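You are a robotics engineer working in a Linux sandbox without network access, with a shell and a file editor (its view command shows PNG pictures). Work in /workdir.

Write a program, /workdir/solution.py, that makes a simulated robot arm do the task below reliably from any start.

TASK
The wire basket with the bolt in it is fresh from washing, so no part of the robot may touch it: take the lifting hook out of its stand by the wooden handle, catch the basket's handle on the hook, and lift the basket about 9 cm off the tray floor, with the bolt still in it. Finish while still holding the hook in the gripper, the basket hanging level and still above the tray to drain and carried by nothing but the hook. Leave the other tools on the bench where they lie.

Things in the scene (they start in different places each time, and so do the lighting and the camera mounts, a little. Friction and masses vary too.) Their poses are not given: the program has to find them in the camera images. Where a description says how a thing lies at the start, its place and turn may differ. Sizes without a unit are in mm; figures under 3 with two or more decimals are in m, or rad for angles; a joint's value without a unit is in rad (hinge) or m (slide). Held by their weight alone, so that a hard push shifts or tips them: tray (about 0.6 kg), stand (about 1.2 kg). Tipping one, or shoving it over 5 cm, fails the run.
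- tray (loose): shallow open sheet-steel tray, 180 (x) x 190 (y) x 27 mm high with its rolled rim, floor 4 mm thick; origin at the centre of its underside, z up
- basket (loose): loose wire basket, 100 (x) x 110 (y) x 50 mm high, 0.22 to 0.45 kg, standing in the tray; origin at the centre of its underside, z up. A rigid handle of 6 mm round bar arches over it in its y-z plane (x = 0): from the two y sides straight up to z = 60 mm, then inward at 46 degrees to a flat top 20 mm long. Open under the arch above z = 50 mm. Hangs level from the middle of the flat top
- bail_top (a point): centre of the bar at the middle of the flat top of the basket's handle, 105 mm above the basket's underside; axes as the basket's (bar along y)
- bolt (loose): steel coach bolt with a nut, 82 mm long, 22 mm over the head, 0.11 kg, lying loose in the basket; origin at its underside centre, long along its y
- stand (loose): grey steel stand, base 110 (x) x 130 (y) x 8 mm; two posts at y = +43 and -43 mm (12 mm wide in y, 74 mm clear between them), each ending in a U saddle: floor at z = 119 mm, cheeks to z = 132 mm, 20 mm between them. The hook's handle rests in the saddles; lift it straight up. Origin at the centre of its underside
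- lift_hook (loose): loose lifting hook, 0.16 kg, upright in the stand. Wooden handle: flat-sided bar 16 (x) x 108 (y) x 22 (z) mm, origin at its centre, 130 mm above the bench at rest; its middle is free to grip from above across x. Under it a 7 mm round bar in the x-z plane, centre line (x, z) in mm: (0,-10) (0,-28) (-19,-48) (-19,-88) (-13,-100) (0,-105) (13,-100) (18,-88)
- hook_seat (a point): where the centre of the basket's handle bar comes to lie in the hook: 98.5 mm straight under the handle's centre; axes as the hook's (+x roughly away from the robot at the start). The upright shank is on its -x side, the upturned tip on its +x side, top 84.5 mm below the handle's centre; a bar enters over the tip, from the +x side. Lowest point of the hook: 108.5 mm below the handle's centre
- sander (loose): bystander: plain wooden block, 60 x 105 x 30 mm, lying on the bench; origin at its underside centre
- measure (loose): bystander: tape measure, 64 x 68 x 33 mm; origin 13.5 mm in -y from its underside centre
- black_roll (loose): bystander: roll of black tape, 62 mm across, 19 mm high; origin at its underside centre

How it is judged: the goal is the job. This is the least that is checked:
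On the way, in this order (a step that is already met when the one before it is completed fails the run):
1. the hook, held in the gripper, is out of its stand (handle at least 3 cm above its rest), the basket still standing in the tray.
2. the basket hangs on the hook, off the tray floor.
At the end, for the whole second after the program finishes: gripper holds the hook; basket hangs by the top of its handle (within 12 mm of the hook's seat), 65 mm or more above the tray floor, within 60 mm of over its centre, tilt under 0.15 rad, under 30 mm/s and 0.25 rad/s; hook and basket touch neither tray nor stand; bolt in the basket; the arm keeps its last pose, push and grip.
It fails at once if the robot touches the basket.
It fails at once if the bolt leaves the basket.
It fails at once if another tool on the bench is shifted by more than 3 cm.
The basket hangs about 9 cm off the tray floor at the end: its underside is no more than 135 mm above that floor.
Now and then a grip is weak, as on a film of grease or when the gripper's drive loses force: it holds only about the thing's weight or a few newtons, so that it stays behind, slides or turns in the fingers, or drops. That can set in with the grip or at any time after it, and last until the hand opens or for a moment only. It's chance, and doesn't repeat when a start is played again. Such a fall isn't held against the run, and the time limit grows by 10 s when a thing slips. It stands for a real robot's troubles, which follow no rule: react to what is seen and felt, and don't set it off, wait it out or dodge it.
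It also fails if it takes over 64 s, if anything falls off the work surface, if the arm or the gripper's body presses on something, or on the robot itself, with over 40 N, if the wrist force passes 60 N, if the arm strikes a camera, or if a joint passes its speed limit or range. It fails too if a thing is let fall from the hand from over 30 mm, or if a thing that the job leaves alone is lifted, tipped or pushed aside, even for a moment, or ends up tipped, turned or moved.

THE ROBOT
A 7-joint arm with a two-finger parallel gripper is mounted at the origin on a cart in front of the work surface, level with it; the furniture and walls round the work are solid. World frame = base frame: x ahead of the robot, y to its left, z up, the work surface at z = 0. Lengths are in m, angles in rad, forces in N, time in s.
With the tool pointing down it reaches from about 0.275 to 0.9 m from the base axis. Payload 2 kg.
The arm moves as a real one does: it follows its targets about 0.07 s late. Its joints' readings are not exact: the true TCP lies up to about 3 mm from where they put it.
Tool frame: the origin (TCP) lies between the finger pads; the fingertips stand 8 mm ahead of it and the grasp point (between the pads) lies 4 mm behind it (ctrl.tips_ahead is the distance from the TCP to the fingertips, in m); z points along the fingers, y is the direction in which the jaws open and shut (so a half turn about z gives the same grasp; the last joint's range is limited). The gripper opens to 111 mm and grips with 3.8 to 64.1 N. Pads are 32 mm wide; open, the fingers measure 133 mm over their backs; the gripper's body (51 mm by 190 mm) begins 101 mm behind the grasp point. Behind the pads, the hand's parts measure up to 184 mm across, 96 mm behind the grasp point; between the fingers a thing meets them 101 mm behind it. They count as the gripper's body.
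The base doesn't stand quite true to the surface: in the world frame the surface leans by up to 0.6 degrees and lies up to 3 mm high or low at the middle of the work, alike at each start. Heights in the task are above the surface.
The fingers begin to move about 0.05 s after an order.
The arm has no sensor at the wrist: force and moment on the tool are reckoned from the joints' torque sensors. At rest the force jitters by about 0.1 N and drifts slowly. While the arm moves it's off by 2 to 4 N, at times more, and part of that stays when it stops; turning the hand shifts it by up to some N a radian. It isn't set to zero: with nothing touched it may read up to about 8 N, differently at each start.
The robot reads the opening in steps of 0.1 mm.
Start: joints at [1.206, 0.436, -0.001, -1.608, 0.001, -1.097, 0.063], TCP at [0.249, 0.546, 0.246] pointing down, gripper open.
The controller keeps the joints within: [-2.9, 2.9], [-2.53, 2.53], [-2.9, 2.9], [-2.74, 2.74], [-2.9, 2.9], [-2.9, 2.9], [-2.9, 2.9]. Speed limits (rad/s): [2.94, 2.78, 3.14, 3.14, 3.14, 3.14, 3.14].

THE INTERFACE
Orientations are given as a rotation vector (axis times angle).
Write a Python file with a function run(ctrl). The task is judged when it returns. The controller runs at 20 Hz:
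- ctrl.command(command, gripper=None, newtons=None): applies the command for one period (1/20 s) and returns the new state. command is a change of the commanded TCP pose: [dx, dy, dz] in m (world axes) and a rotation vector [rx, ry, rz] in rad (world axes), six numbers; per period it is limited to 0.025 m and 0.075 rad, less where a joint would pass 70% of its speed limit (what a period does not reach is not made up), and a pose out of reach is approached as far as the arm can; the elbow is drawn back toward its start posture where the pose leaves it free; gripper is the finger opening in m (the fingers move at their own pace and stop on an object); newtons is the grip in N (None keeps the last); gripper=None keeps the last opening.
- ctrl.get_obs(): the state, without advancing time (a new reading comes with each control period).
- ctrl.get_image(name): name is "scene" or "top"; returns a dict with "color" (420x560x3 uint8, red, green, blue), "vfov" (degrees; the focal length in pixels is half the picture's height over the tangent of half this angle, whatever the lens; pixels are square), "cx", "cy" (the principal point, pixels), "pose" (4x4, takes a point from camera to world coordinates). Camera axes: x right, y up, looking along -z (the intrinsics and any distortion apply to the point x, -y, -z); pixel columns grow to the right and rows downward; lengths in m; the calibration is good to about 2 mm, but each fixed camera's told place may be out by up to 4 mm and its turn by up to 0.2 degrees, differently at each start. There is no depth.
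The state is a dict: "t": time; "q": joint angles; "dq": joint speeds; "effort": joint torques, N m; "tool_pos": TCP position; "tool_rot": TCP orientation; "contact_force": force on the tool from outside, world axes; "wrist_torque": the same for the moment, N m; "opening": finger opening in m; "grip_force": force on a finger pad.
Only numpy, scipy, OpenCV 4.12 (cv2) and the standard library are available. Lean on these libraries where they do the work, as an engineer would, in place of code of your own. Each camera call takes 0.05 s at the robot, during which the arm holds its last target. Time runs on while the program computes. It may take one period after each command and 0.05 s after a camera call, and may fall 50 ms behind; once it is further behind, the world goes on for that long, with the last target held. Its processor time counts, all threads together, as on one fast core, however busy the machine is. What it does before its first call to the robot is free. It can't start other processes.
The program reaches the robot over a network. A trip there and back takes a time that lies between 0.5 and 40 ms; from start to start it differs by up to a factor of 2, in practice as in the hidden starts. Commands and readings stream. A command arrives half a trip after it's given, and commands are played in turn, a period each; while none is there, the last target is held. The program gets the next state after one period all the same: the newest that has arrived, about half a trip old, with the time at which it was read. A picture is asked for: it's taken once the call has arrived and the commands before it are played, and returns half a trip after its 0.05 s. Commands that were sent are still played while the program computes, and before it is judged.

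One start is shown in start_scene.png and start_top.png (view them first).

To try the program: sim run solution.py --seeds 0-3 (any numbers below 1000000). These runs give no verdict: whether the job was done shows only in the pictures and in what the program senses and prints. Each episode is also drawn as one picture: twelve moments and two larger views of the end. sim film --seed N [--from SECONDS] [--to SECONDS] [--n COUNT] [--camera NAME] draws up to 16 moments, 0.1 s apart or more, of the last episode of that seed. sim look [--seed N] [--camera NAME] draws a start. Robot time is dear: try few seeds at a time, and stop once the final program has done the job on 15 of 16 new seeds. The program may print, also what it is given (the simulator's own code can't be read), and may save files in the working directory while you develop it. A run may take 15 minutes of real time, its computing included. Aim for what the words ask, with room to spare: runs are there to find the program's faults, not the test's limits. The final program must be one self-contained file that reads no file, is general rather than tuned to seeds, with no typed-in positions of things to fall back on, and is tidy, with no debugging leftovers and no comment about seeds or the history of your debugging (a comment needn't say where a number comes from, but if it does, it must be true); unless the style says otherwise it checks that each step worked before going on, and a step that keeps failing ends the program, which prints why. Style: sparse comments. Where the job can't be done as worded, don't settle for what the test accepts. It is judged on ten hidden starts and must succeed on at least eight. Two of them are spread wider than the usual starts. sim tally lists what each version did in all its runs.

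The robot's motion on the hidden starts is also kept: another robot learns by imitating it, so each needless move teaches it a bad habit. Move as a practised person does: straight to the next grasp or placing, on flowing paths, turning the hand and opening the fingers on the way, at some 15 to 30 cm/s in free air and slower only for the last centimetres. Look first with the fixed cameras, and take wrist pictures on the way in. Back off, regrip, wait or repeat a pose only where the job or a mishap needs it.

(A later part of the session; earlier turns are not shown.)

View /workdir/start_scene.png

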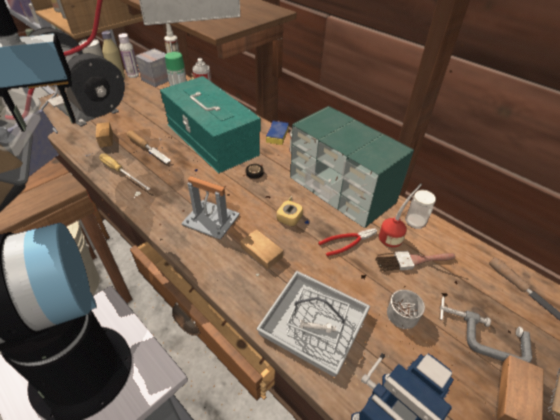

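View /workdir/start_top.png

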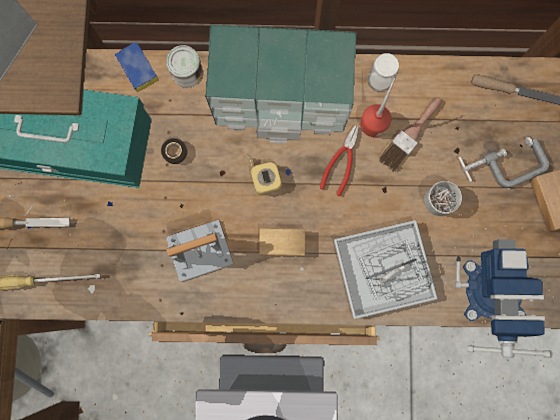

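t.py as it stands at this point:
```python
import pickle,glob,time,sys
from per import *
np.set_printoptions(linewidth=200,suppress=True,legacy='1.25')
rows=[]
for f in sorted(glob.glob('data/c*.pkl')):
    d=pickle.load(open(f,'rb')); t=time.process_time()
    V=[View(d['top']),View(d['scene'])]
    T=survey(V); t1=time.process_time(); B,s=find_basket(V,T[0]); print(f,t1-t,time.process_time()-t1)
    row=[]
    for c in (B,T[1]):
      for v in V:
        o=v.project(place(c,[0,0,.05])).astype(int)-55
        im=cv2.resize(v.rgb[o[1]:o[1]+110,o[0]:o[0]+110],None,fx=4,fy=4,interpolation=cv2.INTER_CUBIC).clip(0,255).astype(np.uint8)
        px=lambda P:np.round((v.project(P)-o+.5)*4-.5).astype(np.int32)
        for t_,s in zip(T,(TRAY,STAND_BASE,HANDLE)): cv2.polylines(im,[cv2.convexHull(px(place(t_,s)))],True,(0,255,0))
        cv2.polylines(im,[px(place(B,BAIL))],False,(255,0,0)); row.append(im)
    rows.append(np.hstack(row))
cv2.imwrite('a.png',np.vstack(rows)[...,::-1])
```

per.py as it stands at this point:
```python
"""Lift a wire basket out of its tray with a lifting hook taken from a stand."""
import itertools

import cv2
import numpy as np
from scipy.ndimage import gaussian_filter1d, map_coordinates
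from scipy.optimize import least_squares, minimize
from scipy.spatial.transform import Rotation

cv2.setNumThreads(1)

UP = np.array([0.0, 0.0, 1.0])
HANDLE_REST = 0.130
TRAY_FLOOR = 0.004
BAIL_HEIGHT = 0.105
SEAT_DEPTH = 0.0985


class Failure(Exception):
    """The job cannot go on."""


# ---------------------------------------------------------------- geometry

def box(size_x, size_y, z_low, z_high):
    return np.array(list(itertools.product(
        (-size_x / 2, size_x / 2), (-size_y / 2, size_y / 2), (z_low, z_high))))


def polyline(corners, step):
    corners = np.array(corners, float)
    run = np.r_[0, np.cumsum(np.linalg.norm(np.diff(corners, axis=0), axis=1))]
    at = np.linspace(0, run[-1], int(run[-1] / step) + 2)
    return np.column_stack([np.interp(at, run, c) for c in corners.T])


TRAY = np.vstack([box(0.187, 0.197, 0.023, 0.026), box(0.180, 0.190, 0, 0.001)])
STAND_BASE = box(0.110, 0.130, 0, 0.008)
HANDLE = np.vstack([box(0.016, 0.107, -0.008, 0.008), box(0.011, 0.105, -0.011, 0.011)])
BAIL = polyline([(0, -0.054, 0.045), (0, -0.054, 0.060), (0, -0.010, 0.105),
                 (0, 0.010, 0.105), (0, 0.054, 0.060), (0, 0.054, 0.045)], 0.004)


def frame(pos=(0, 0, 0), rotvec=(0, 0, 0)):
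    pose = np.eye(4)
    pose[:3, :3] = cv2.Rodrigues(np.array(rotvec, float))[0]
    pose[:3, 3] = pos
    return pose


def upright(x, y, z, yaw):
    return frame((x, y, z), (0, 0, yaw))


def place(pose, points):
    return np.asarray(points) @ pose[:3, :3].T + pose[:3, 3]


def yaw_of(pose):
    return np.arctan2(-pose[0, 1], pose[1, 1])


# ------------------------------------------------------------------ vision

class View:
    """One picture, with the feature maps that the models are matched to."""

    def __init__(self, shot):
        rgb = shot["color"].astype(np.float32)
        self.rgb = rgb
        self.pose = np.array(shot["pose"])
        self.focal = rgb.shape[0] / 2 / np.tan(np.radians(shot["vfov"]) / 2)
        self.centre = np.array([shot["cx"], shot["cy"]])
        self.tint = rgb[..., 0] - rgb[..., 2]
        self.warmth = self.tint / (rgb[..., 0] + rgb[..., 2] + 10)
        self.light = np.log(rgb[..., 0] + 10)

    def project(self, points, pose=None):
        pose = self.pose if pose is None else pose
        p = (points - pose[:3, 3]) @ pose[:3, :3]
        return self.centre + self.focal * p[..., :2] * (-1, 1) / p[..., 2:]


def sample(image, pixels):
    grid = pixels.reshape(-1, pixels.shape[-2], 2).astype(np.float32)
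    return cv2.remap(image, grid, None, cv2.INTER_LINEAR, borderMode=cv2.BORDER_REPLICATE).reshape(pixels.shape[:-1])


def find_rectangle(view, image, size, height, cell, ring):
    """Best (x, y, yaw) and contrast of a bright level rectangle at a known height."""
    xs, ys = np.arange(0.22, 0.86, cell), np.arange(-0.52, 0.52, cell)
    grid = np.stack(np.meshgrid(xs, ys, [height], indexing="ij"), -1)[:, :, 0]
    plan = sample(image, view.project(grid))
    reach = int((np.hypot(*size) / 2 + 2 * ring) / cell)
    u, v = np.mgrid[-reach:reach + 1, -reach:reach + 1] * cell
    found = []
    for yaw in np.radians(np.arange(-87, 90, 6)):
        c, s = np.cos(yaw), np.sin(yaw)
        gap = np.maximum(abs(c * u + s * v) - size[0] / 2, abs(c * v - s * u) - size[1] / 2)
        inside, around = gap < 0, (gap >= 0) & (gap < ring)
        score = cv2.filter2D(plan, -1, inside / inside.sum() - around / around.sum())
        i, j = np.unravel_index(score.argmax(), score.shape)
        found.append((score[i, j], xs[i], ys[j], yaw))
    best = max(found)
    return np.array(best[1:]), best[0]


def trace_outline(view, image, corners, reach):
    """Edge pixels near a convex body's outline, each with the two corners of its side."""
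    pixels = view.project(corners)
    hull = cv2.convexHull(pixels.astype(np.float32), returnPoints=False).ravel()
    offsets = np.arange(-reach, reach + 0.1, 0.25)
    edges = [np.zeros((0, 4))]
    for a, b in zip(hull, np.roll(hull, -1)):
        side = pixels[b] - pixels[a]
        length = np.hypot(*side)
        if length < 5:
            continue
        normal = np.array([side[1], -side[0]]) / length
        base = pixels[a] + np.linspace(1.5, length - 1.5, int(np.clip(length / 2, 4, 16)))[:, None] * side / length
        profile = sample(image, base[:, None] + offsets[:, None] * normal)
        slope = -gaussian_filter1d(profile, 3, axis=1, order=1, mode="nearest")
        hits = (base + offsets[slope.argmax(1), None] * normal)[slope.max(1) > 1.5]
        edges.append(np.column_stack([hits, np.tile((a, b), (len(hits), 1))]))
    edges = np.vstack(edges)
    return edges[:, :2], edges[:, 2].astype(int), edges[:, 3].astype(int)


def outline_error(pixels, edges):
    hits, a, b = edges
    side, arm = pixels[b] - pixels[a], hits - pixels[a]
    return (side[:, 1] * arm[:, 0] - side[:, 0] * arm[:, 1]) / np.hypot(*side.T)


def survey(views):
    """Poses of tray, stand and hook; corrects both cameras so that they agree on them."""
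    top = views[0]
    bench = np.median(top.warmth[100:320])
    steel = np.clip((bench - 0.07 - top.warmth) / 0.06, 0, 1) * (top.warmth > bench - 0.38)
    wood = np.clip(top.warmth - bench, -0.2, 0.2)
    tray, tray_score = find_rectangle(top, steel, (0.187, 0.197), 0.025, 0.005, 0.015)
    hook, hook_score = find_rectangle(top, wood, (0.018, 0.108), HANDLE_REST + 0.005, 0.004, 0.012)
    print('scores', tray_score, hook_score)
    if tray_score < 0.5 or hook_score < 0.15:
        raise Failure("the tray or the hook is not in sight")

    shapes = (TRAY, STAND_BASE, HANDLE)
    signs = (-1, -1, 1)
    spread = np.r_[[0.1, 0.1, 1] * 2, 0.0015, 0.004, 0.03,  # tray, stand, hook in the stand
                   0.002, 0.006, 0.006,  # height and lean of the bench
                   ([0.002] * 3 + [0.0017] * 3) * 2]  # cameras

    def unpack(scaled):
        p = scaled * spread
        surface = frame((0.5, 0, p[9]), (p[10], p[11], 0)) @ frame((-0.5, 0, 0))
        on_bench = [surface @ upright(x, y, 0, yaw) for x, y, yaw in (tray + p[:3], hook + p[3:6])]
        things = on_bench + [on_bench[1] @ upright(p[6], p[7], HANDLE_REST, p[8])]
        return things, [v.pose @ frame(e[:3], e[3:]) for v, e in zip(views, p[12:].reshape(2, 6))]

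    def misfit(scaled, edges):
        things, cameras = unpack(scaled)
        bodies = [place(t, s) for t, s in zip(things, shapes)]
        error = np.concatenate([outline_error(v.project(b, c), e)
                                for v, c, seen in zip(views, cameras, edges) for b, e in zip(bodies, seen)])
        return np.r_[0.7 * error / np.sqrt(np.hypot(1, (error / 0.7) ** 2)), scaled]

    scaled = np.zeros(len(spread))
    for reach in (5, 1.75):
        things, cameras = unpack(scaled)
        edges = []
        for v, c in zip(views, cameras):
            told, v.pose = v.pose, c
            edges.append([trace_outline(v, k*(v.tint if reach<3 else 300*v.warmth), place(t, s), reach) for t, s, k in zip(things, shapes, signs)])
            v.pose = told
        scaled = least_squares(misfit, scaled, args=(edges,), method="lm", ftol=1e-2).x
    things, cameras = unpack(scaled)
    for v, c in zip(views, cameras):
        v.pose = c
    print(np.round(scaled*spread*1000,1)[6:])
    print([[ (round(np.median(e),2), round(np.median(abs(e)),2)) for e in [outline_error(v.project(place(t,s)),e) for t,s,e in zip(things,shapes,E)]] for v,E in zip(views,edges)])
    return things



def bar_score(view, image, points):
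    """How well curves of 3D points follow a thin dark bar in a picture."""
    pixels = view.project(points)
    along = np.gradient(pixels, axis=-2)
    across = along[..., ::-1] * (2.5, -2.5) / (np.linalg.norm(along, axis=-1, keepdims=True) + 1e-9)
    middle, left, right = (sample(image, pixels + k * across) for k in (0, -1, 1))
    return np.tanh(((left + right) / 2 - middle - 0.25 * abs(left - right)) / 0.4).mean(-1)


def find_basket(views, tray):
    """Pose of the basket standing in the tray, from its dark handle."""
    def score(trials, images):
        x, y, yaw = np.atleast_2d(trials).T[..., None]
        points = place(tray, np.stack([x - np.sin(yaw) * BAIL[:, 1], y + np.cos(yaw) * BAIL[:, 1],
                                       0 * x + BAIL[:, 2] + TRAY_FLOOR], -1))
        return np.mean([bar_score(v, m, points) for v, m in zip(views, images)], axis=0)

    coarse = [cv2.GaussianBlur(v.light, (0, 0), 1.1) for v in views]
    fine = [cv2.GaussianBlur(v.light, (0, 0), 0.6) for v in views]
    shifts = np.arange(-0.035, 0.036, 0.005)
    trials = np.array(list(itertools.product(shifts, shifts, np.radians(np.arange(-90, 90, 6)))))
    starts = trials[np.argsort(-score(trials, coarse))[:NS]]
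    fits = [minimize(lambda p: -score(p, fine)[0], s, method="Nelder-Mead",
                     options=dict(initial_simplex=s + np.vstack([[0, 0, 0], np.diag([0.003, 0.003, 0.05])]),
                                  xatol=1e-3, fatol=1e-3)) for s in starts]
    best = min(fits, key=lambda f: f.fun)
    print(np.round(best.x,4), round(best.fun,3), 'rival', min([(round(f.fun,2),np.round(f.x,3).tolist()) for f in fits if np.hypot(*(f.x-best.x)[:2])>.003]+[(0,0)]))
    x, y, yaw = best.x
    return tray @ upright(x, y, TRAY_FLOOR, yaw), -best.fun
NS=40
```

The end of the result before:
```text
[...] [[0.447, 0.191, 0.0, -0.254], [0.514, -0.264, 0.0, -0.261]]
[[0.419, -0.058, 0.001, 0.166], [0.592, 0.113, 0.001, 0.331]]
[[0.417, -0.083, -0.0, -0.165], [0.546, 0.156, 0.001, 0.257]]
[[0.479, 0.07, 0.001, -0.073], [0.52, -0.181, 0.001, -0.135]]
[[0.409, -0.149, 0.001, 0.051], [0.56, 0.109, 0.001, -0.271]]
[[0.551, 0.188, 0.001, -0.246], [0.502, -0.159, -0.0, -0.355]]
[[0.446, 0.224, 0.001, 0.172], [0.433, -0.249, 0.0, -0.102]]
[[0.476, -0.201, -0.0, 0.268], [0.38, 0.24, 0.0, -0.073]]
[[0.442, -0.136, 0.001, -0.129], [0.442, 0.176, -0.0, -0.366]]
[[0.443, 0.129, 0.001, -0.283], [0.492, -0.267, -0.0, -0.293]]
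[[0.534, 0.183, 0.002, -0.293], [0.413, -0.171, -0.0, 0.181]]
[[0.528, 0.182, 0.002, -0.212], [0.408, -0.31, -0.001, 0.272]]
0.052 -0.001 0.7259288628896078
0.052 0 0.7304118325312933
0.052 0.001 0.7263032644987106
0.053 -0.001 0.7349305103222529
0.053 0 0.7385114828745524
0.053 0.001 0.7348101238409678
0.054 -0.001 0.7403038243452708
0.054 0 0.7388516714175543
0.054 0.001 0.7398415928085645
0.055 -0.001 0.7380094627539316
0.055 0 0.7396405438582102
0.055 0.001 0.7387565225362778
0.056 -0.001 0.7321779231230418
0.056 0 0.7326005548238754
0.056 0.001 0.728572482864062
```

```bash
cd /workdir; python3 - <<'E'
s=open('per.py').read()
s=s.replace('''        points = place(tray, np.stack([x - np.sin(yaw) * BAIL[:, 1], y + np.cos(yaw) * BAIL[:, 1],
                                       0 * x + BAIL[:, 2] + TRAY_FLOOR], -1))
        return np.mean([bar_score(v, m, points) for v, m in zip(views, images)], axis=0)
''','''        bail, *beyond = (place(tray, np.stack([x - np.sin(yaw) * c[:, 1], y + np.cos(yaw) * c[:, 1],
                                               0 * x + c[:, 2] + TRAY_FLOOR], -1))
                         for c in (BAIL, PAST_BAIL, PAST_BAIL * (1, -1, 1)))
        overrun = sum(np.maximum(bar_score(views[0], images[0], c) - 0.2, 0) for c in beyond)
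        return np.mean([bar_score(v, m, bail) for v, m in zip(views, images)], axis=0) - 0.25 * overrun
''')
s=s.replace("\n\ndef frame(","PAST_BAIL = polyline([(0, 0.064, 0.060), (0, 0.076, 0.060)], 0.004)\n\n\ndef frame(")
open('per.py','w').write(s)
E
python3 t.py | grep rival; sed -i 's/^NS=40/NS=6/' per.py
cat > mo0.py <<'E'

import pickle
class Arm:
    def __init__(self, ctrl):
        self.ctrl=ctrl; self.obs=ctrl.get_obs()
        self.target=self.pose; self.log=[]; self.shots=[]
    @property
    def pose(self): return frame(self.obs["tool_pos"], self.obs["tool_rot"])
    def step(self, target=None, **grip):
        target=self.target if target is None else target
        turn=Rotation.from_matrix(target[:3,:3]@self.target[:3,:3].T).as_rotvec()
        self.obs=self.ctrl.command(np.r_[target[:3,3]-self.target[:3,3],turn],**grip)
        self.target=target; self.log.append((self.obs,target))
    def move(self, legs, **grip):
        start=self.target; steps=[]; last=start
        for pose,speed in legs:
            d=np.r_[pose[:3,3]-last[:3,3],Rotation.from_matrix(pose[:3,:3]@last[:3,:3].T).as_rotvec()]
            n=int(np.ceil(max(np.linalg.norm(d[:3])/speed,np.linalg.norm(d[3:])/1.0,1e-3)/.05))
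            steps+= [d/n]*n; last=pose
        k=np.hanning(10)[1:-1];k/=k.sum()
        for d in np.column_stack([np.convolve(c,k) for c in np.array(steps).T]):
            t=frame(rotvec=d[3:])@self.target; t[:3,3]=self.target[:3,3]+d[:3]
            self.step(t,**grip)
    def snap(self,tag):
        self.shots.append((tag,self.obs,self.ctrl.get_image('top'),self.ctrl.get_image('scene')))
        print(tag,round(self.obs['t'],2),np.round(self.obs['contact_force'],2),self.obs['opening'],self.obs['grip_force'],np.round((self.pose-self.target)[:3,3]*1000,1))
def run(ctrl):
    arm=Arm(ctrl); arm.snap('start')
    V=[View(s) for s in arm.shots[0][2:]]
    k=int(abs(V[0].pose[0,3])*1e7)%100000
    tray,stand,hook=survey(V); basket,_=find_basket(V,tray)
    G=frame((0,0,-.006),np.pi*np.array([1,1,0])/np.sqrt(2))
    at=lambda P,x,z:P@frame((x,0,z))@G
    arm.move([(at(hook,0,.075),.3),(at(hook,0,.025),.2),(at(hook,0,0),.08)],gripper=.045)
    arm.snap('pre')
    for i in range(12): arm.step(gripper=0,newtons=45)
    arm.snap('grip')
    B=basket@frame((0,0,.105+.068))
    arm.move([(at(hook,0,.02),.08),(at(hook,0,.13),.25)]); arm.snap('up')
    arm.move([(at(B,-.045,.08),.3),(at(B,-.045,0),.2)]); arm.snap('before')
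    arm.move([(at(B,0,0),.08)]); arm.snap('in')
    arm.move([(at(B,0,.02),.06),(at(B,0,.04),.03),(at(B,0,.1205),.1)]); arm.snap('lift')
    for j in range(4):
        for i in range(10): arm.step()
        arm.snap('hang')
    print(k)
    pickle.dump((arm.log,arm.shots),open(f'data/r{k}.pkl','wb'))
E
cat per.py mo0.py > dev0.py; sim run dev0.py --seeds 0-3
```

```text
[ 0.0006  0.0083 -0.0233] -0.737 rival (-0.51, [-0.001, -0.016, -0.085])
[-0.002  -0.0003 -0.1947] -0.855 rival (-0.45, [0.001, 0.011, -0.143])
[-0.0012 -0.0037 -0.0892] -0.74 rival (-0.44, [-0.003, -0.018, -0.147])
[-0.0089 -0.0091 -0.1892] -0.736 rival (-0.46, [-0.013, -0.028, -0.273])
[-0.0094 -0.0031 -0.0277] -0.873 rival (-0.4, [-0.008, 0.011, 0.012])
[ 0.0032  0.0014 -0.0138] -0.54 rival (-0.49, [0.002, -0.023, -0.132])
[-0.0017 -0.0073 -0.1203] -0.809 rival (-0.4, [-0.005, -0.025, -0.213])
[-0.0114  0.0047 -0.0704] -0.777 rival (-0.29, [-0.024, 0.023, 0.052])
[ 0.0114  0.0035 -0.028 ] -0.761 rival (-0.44, [0.009, -0.011, -0.123])
[ 0.0028 -0.0046  0.0724] -0.81 rival (-0.52, [0.003, -0.021, 0.001])
[0.0102 0.0089 0.1449] -0.67 rival (-0.55, [0.012, -0.017, 0.009])
[0.0099 0.0067 0.0341] -0.613 rival (-0.42, [0.009, -0.018, -0.087])
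seed 0: ran (15.15 s, 0.31 s of it while the program computed)
  peaks (forces smoothed over 0.04 s; joint_speed as a share of its limit): {'wrist_N': 6.83, 'joint_speed': 0.37}
  printed:
    start 0.0 [ 2.19  2.96 -4.89] 0.11114199999999999 0.0 [0. 0. 0.]
    scores 0.90714747 0.25661054
    [-0.1 -0.6 -0.9  0.8  4.5 -1.8 -0.  -0.9 -0.4 -0.9 -0.   0.1  0.6  0.3
     -0.5 -0.1 -0.6  0. ]
    [[(np.float64(0.07), np.float64(0.1)), (np.float64(0.06), np.float64(0.07)), (np.float64(-0.17), np.float64(0.17))], [(np.float64(0.36), np.float64(0.38)), (np.float64(-0.13), np.float64(0.15)), (np.float64(0.15), np.float64(0.15))]]
    [0.0102 0.009  0.1464] -0.668 rival (np.float64(-0.55), [0.012, -0.016, 0.01])
    pre 3.86 [-3.37  2.5  -5.51] 0.045018 0.0 [0.1 0.4 0.6]
    grip 4.57 [-2.48  3.17 -7.26] 0.01586 44.94462490081787 [0.2 0.1 0.4]
    up 5.77 [-2.41  2.41 -6.28] 0.01586 44.94536876678467 [ 0.7 -0.2  2.6]
    before 7.92 [ 0.36  3.65 -7.43] 0.01586 44.94500935077667 [-1.1 -0.7 -1.3]
    in 8.97 [-0.69  3.2  -6.82] 0.01586 44.94540274143219 [ 0.2 -0.4 -0.1]
    lift 11.33 [ -1.62   3.09 -12.49] 0.01586 44.949084520339966 [0.4 0.1 0.9]
    hang 11.93 [ -1.11   3.2  -12.95] 0.01586 44.94933307170868 [0.1 0.  0.5]
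    hang 12.54 [ -1.13   3.16 -12.99] 0.01586 44.94966745376587 [0.1 0.  0.4]
    hang 13.14 [ -0.89   3.15 -12.74] 0.01586 44.94891285896301 [ 0.1 -0.1  0.3]
    hang 13.75 [ -1.21   3.03 -12.8 ] 0.01586 44.94891107082367 [ 0.  -0.1  0.3]
    83049
seed 1: ran (14.1 s, 0.34 s of it while the program computed)
  peaks (forces smoothed over 0.04 s; joint_speed as a share of its limit): {'wrist_N': 7.58, 'joint_speed': 0.32}
  printed:
    start 0.0 [ 0.1  -3.71 -1.28] 0.11114199999999999 0.0 [0. 0. 0.]
    scores 0.92178667 0.28658494
    [-0.1 -0.9  0.1  0.2  1.4 -1.8  1.4  1.   0.5  0.7 -1.3 -0.1 -1.6 -0.3
     -0.8 -0.2  1.1  0.2]
    [[(np.float64(0.04), np.float64(0.07)), (np.float64(-0.03), np.float64(0.04)), (np.float64(-0.22), np.float64(0.22))], [(np.float64(0.17), np.float64(0.19)), (np.float64(-0.16), np.float64(0.17)), (np.float64(-0.27), np.float64(0.27))]]
    [-0.0115  0.0048 -0.0709] -0.776 rival (np.float64(-0.24), [-0.01, 0.04, 0.029])
    pre 2.6 [ 1.11 -0.94 -1.99] 0.045018 0.0 [ 0.  -0.2  0.5]
    grip 3.3 [ 1.07 -1.34 -1.01] 0.01586 44.9725341796875 [0.1 0.  0.4]
    up 4.51 [ 1.33 -2.52 -3.05] 0.01586 44.97345328330994 [0.8 0.8 2.7]
    before 6.87 [ 2.65  0.25 -3.37] 0.01586 44.97356414794922 [-1.7 -0.3 -0.7]
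    in 7.92 [ 2.54 -0.78 -2.04] 0.01586 44.97359275817871 [0.4 0.6 0. ]
    lift 10.28 [ 3.15 -1.14 -8.3 ] 0.01586 44.97724950313568 [ 0.5 -0.1  0.9]
    hang 10.88 [ 3.71 -1.07 -8.45] 0.01586 44.97781813144684 [ 0.1  0.  -0. ]
    hang 11.48 [ 3.66 -1.11 -8.43] 0.01586 44.97763931751251 [0.1 0.  0.5]
    hang 12.09 [ 3.61 -1.39 -8.56] 0.01586 44.97749447822571 [0.2 0.  0.5]
    hang 12.7 [ 3.32 -1.22 -8.11] 0.01586 44.97712254524231 [0.1 0.  0.5]
    5678
seed 2: ran (15.12 s, 0.32 s of it while the program computed)
  peaks (forces smoothed over 0.04 s; joint_speed as a share of its limit): {'wrist_N': 5.59, 'joint_speed': 0.26}
  printed:
    start 0.0 [-0.17 -0.69 -4.43] 0.11114199999999999 0.0 [0. 0. 0.]
    scores 0.91486865 0.296747
    [-0.1 -0.5 -1.2  0.5  3.9 -2.5 -0.6 -1.3 -0.5 -1.3  0.5 -0.1  1.3  0.4
     -0.1  0.  -0.9  0.1]
    [[(np.float64(0.05), np.float64(0.06)), (np.float64(0.05), np.float64(0.11)), (np.float64(-0.26), np.float64(0.26))], [(np.float64(0.15), np.float64(0.18)), (np.float64(-0.1), np.float64(0.15)), (np.float64(-0.41), np.float64(0.41))]]
    [ 0.003   0.0014 -0.0154] -0.539 rival (np.float64(-0.49), [0.002, -0.023, -0.132])
    pre 3.92 [-0.08 -1.08 -2.91] 0.045018 0.0 [0.  0.2 0.6]
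    grip 4.62 [ 1.12 -1.01 -4.19] 0.01586 44.96436595916748 [0.1 0.  0.4]
    up 5.78 [ 0.17 -1.48 -4.28] 0.01586 44.96458411216736 [ 0.8 -0.   2.8]
    before 7.88 [-0.37 -1.   -7.26] 0.01586 44.96453404426575 [-1.  -0.5 -1.2]
    in 8.94 [ 0.7  -1.17 -6.54] 0.01586 44.96504187583923 [ 0.2 -0.3 -0.1]
    lift 11.29 [ 0.27 -0.95 -8.75] 0.01586 44.96738255023956 [0.3 0.3 0.9]
    hang 11.9 [ 0.41 -1.31 -8.86] 0.01586 44.96770441532135 [ 0.1 -0.1  0.4]
    hang 12.5 [ 0.59 -1.44 -9.08] 0.01586 44.967448711395264 [ 0.1 -0.1  0.3]
    hang 13.11 [ 0.61 -1.58 -8.89] 0.01586 44.967859983444214 [0.1 0.  0.5]
    hang 13.71 [ 0.4  -1.52 -8.92] 0.01586 44.96810853481293 [0.1 0.  0.4]
    49664
seed 3: ran (14.32 s, 0.35 s of it while the program computed)
  peaks (forces smoothed over 0.04 s; joint_speed as a share of its limit): {'wrist_N': 6.96, 'joint_speed': 0.28}
  printed:
    start 0.0 [1.67 0.58 1.3 ] 0.11114199999999999 0.0 [0. 0. 0.]
    scores 0.9522976 0.27767667
    [-0.1  0.7  1.8  0.7 -0.8 -0.9 -0.4 -0.2 -0.  -0.2  0.5  0.1  0.4 -0.5
     -0.3 -0.5 -0.3 -0.1]
    [[(np.float64(0.06), np.float64(0.07)), (np.float64(0.01), np.float64(0.08)), (np.float64(-0.31), np.float64(0.31))], [(np.float64(0.19), np.float64(0.22)), (np.float64(-0.19), np.float64(0.2)), (np.float64(-0.53), np.float64(0.53))]]
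    [-0.0094 -0.0032 -0.0289] -0.872 rival (0, 0)
    pre 3.21 [ 2.   -0.44  0.22] 0.045018 0.0 [-0.1  0.4  0.6]
    grip 3.91 [ 1.78 -0.32 -0.84] 0.01586 44.9602746963501 [-0.1  0.   0.2]
    up 5.07 [ 1.67  0.   -1.34] 0.01586 44.96025502681732 [1.2 0.3 3.1]
    before 7.08 [ 0.09 -0.48 -1.52] 0.01586 44.9605929851532 [-2.  -0.3 -0.4]
    in 8.12 [ 0.69  0.12 -1.35] 0.01586 44.96042847633362 [0.2 0.2 0. ]
    lift 10.48 [-0.22  0.25 -6.78] 0.01586 44.962077140808105 [0.5 0.2 0.8]
    hang 11.09 [ 0.11  0.48 -7.11] 0.01586 44.962143301963806 [ 0.2 -0.   0.4]
    hang 11.7 [ 0.    0.4  -7.15] 0.01586 44.96220946311951 [0.1 0.  0.1]
    hang 12.3 [ 0.04  0.51 -7.29] 0.01586 44.96242940425873 [0.1 0.  0.4]
    hang 12.91 [ 0.04  0.64 -7.38] 0.01586 44.96236324310303 [0.1 0.  0.4]
    4703
seed 0 drawn, picture: /workdir/pics/film_16_0.png
seed 1 drawn, picture: /workdir/pics/film_16_1.png
seed 2 drawn, picture: /workdir/pics/film_16_2.png
seed 3 drawn, picture: /workdir/pics/film_16_3.png
4 run
```

View /workdir/pics/film_16_2.png

```bash
cd /workdir; cat > t3.py <<'E'
import pickle,glob
from per import *
rows=[]
for k in [83049,5678,49664,4703]:
    log,shots=pickle.load(open(f'data/r{k}.pkl','rb'))
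    row=[]
    for i,c in ((2,3),(4,3),(5,3),(-1,3),(-1,2)):
        v=View(shots[i][c]); o=v.project(shots[i][1]['tool_pos']-[0,0,.07]).astype(int)
        row.append(cv2.resize(cv2.getRectSubPix(shots[i][c]['color'],(120,150),tuple(map(float,o))),None,fx=3,fy=3,interpolation=cv2.INTER_CUBIC))
    rows.append(np.hstack(row))
cv2.imwrite('a.png',np.vstack(rows)[...,::-1])
E
python3 t3.py
```

View /workdir/a.png

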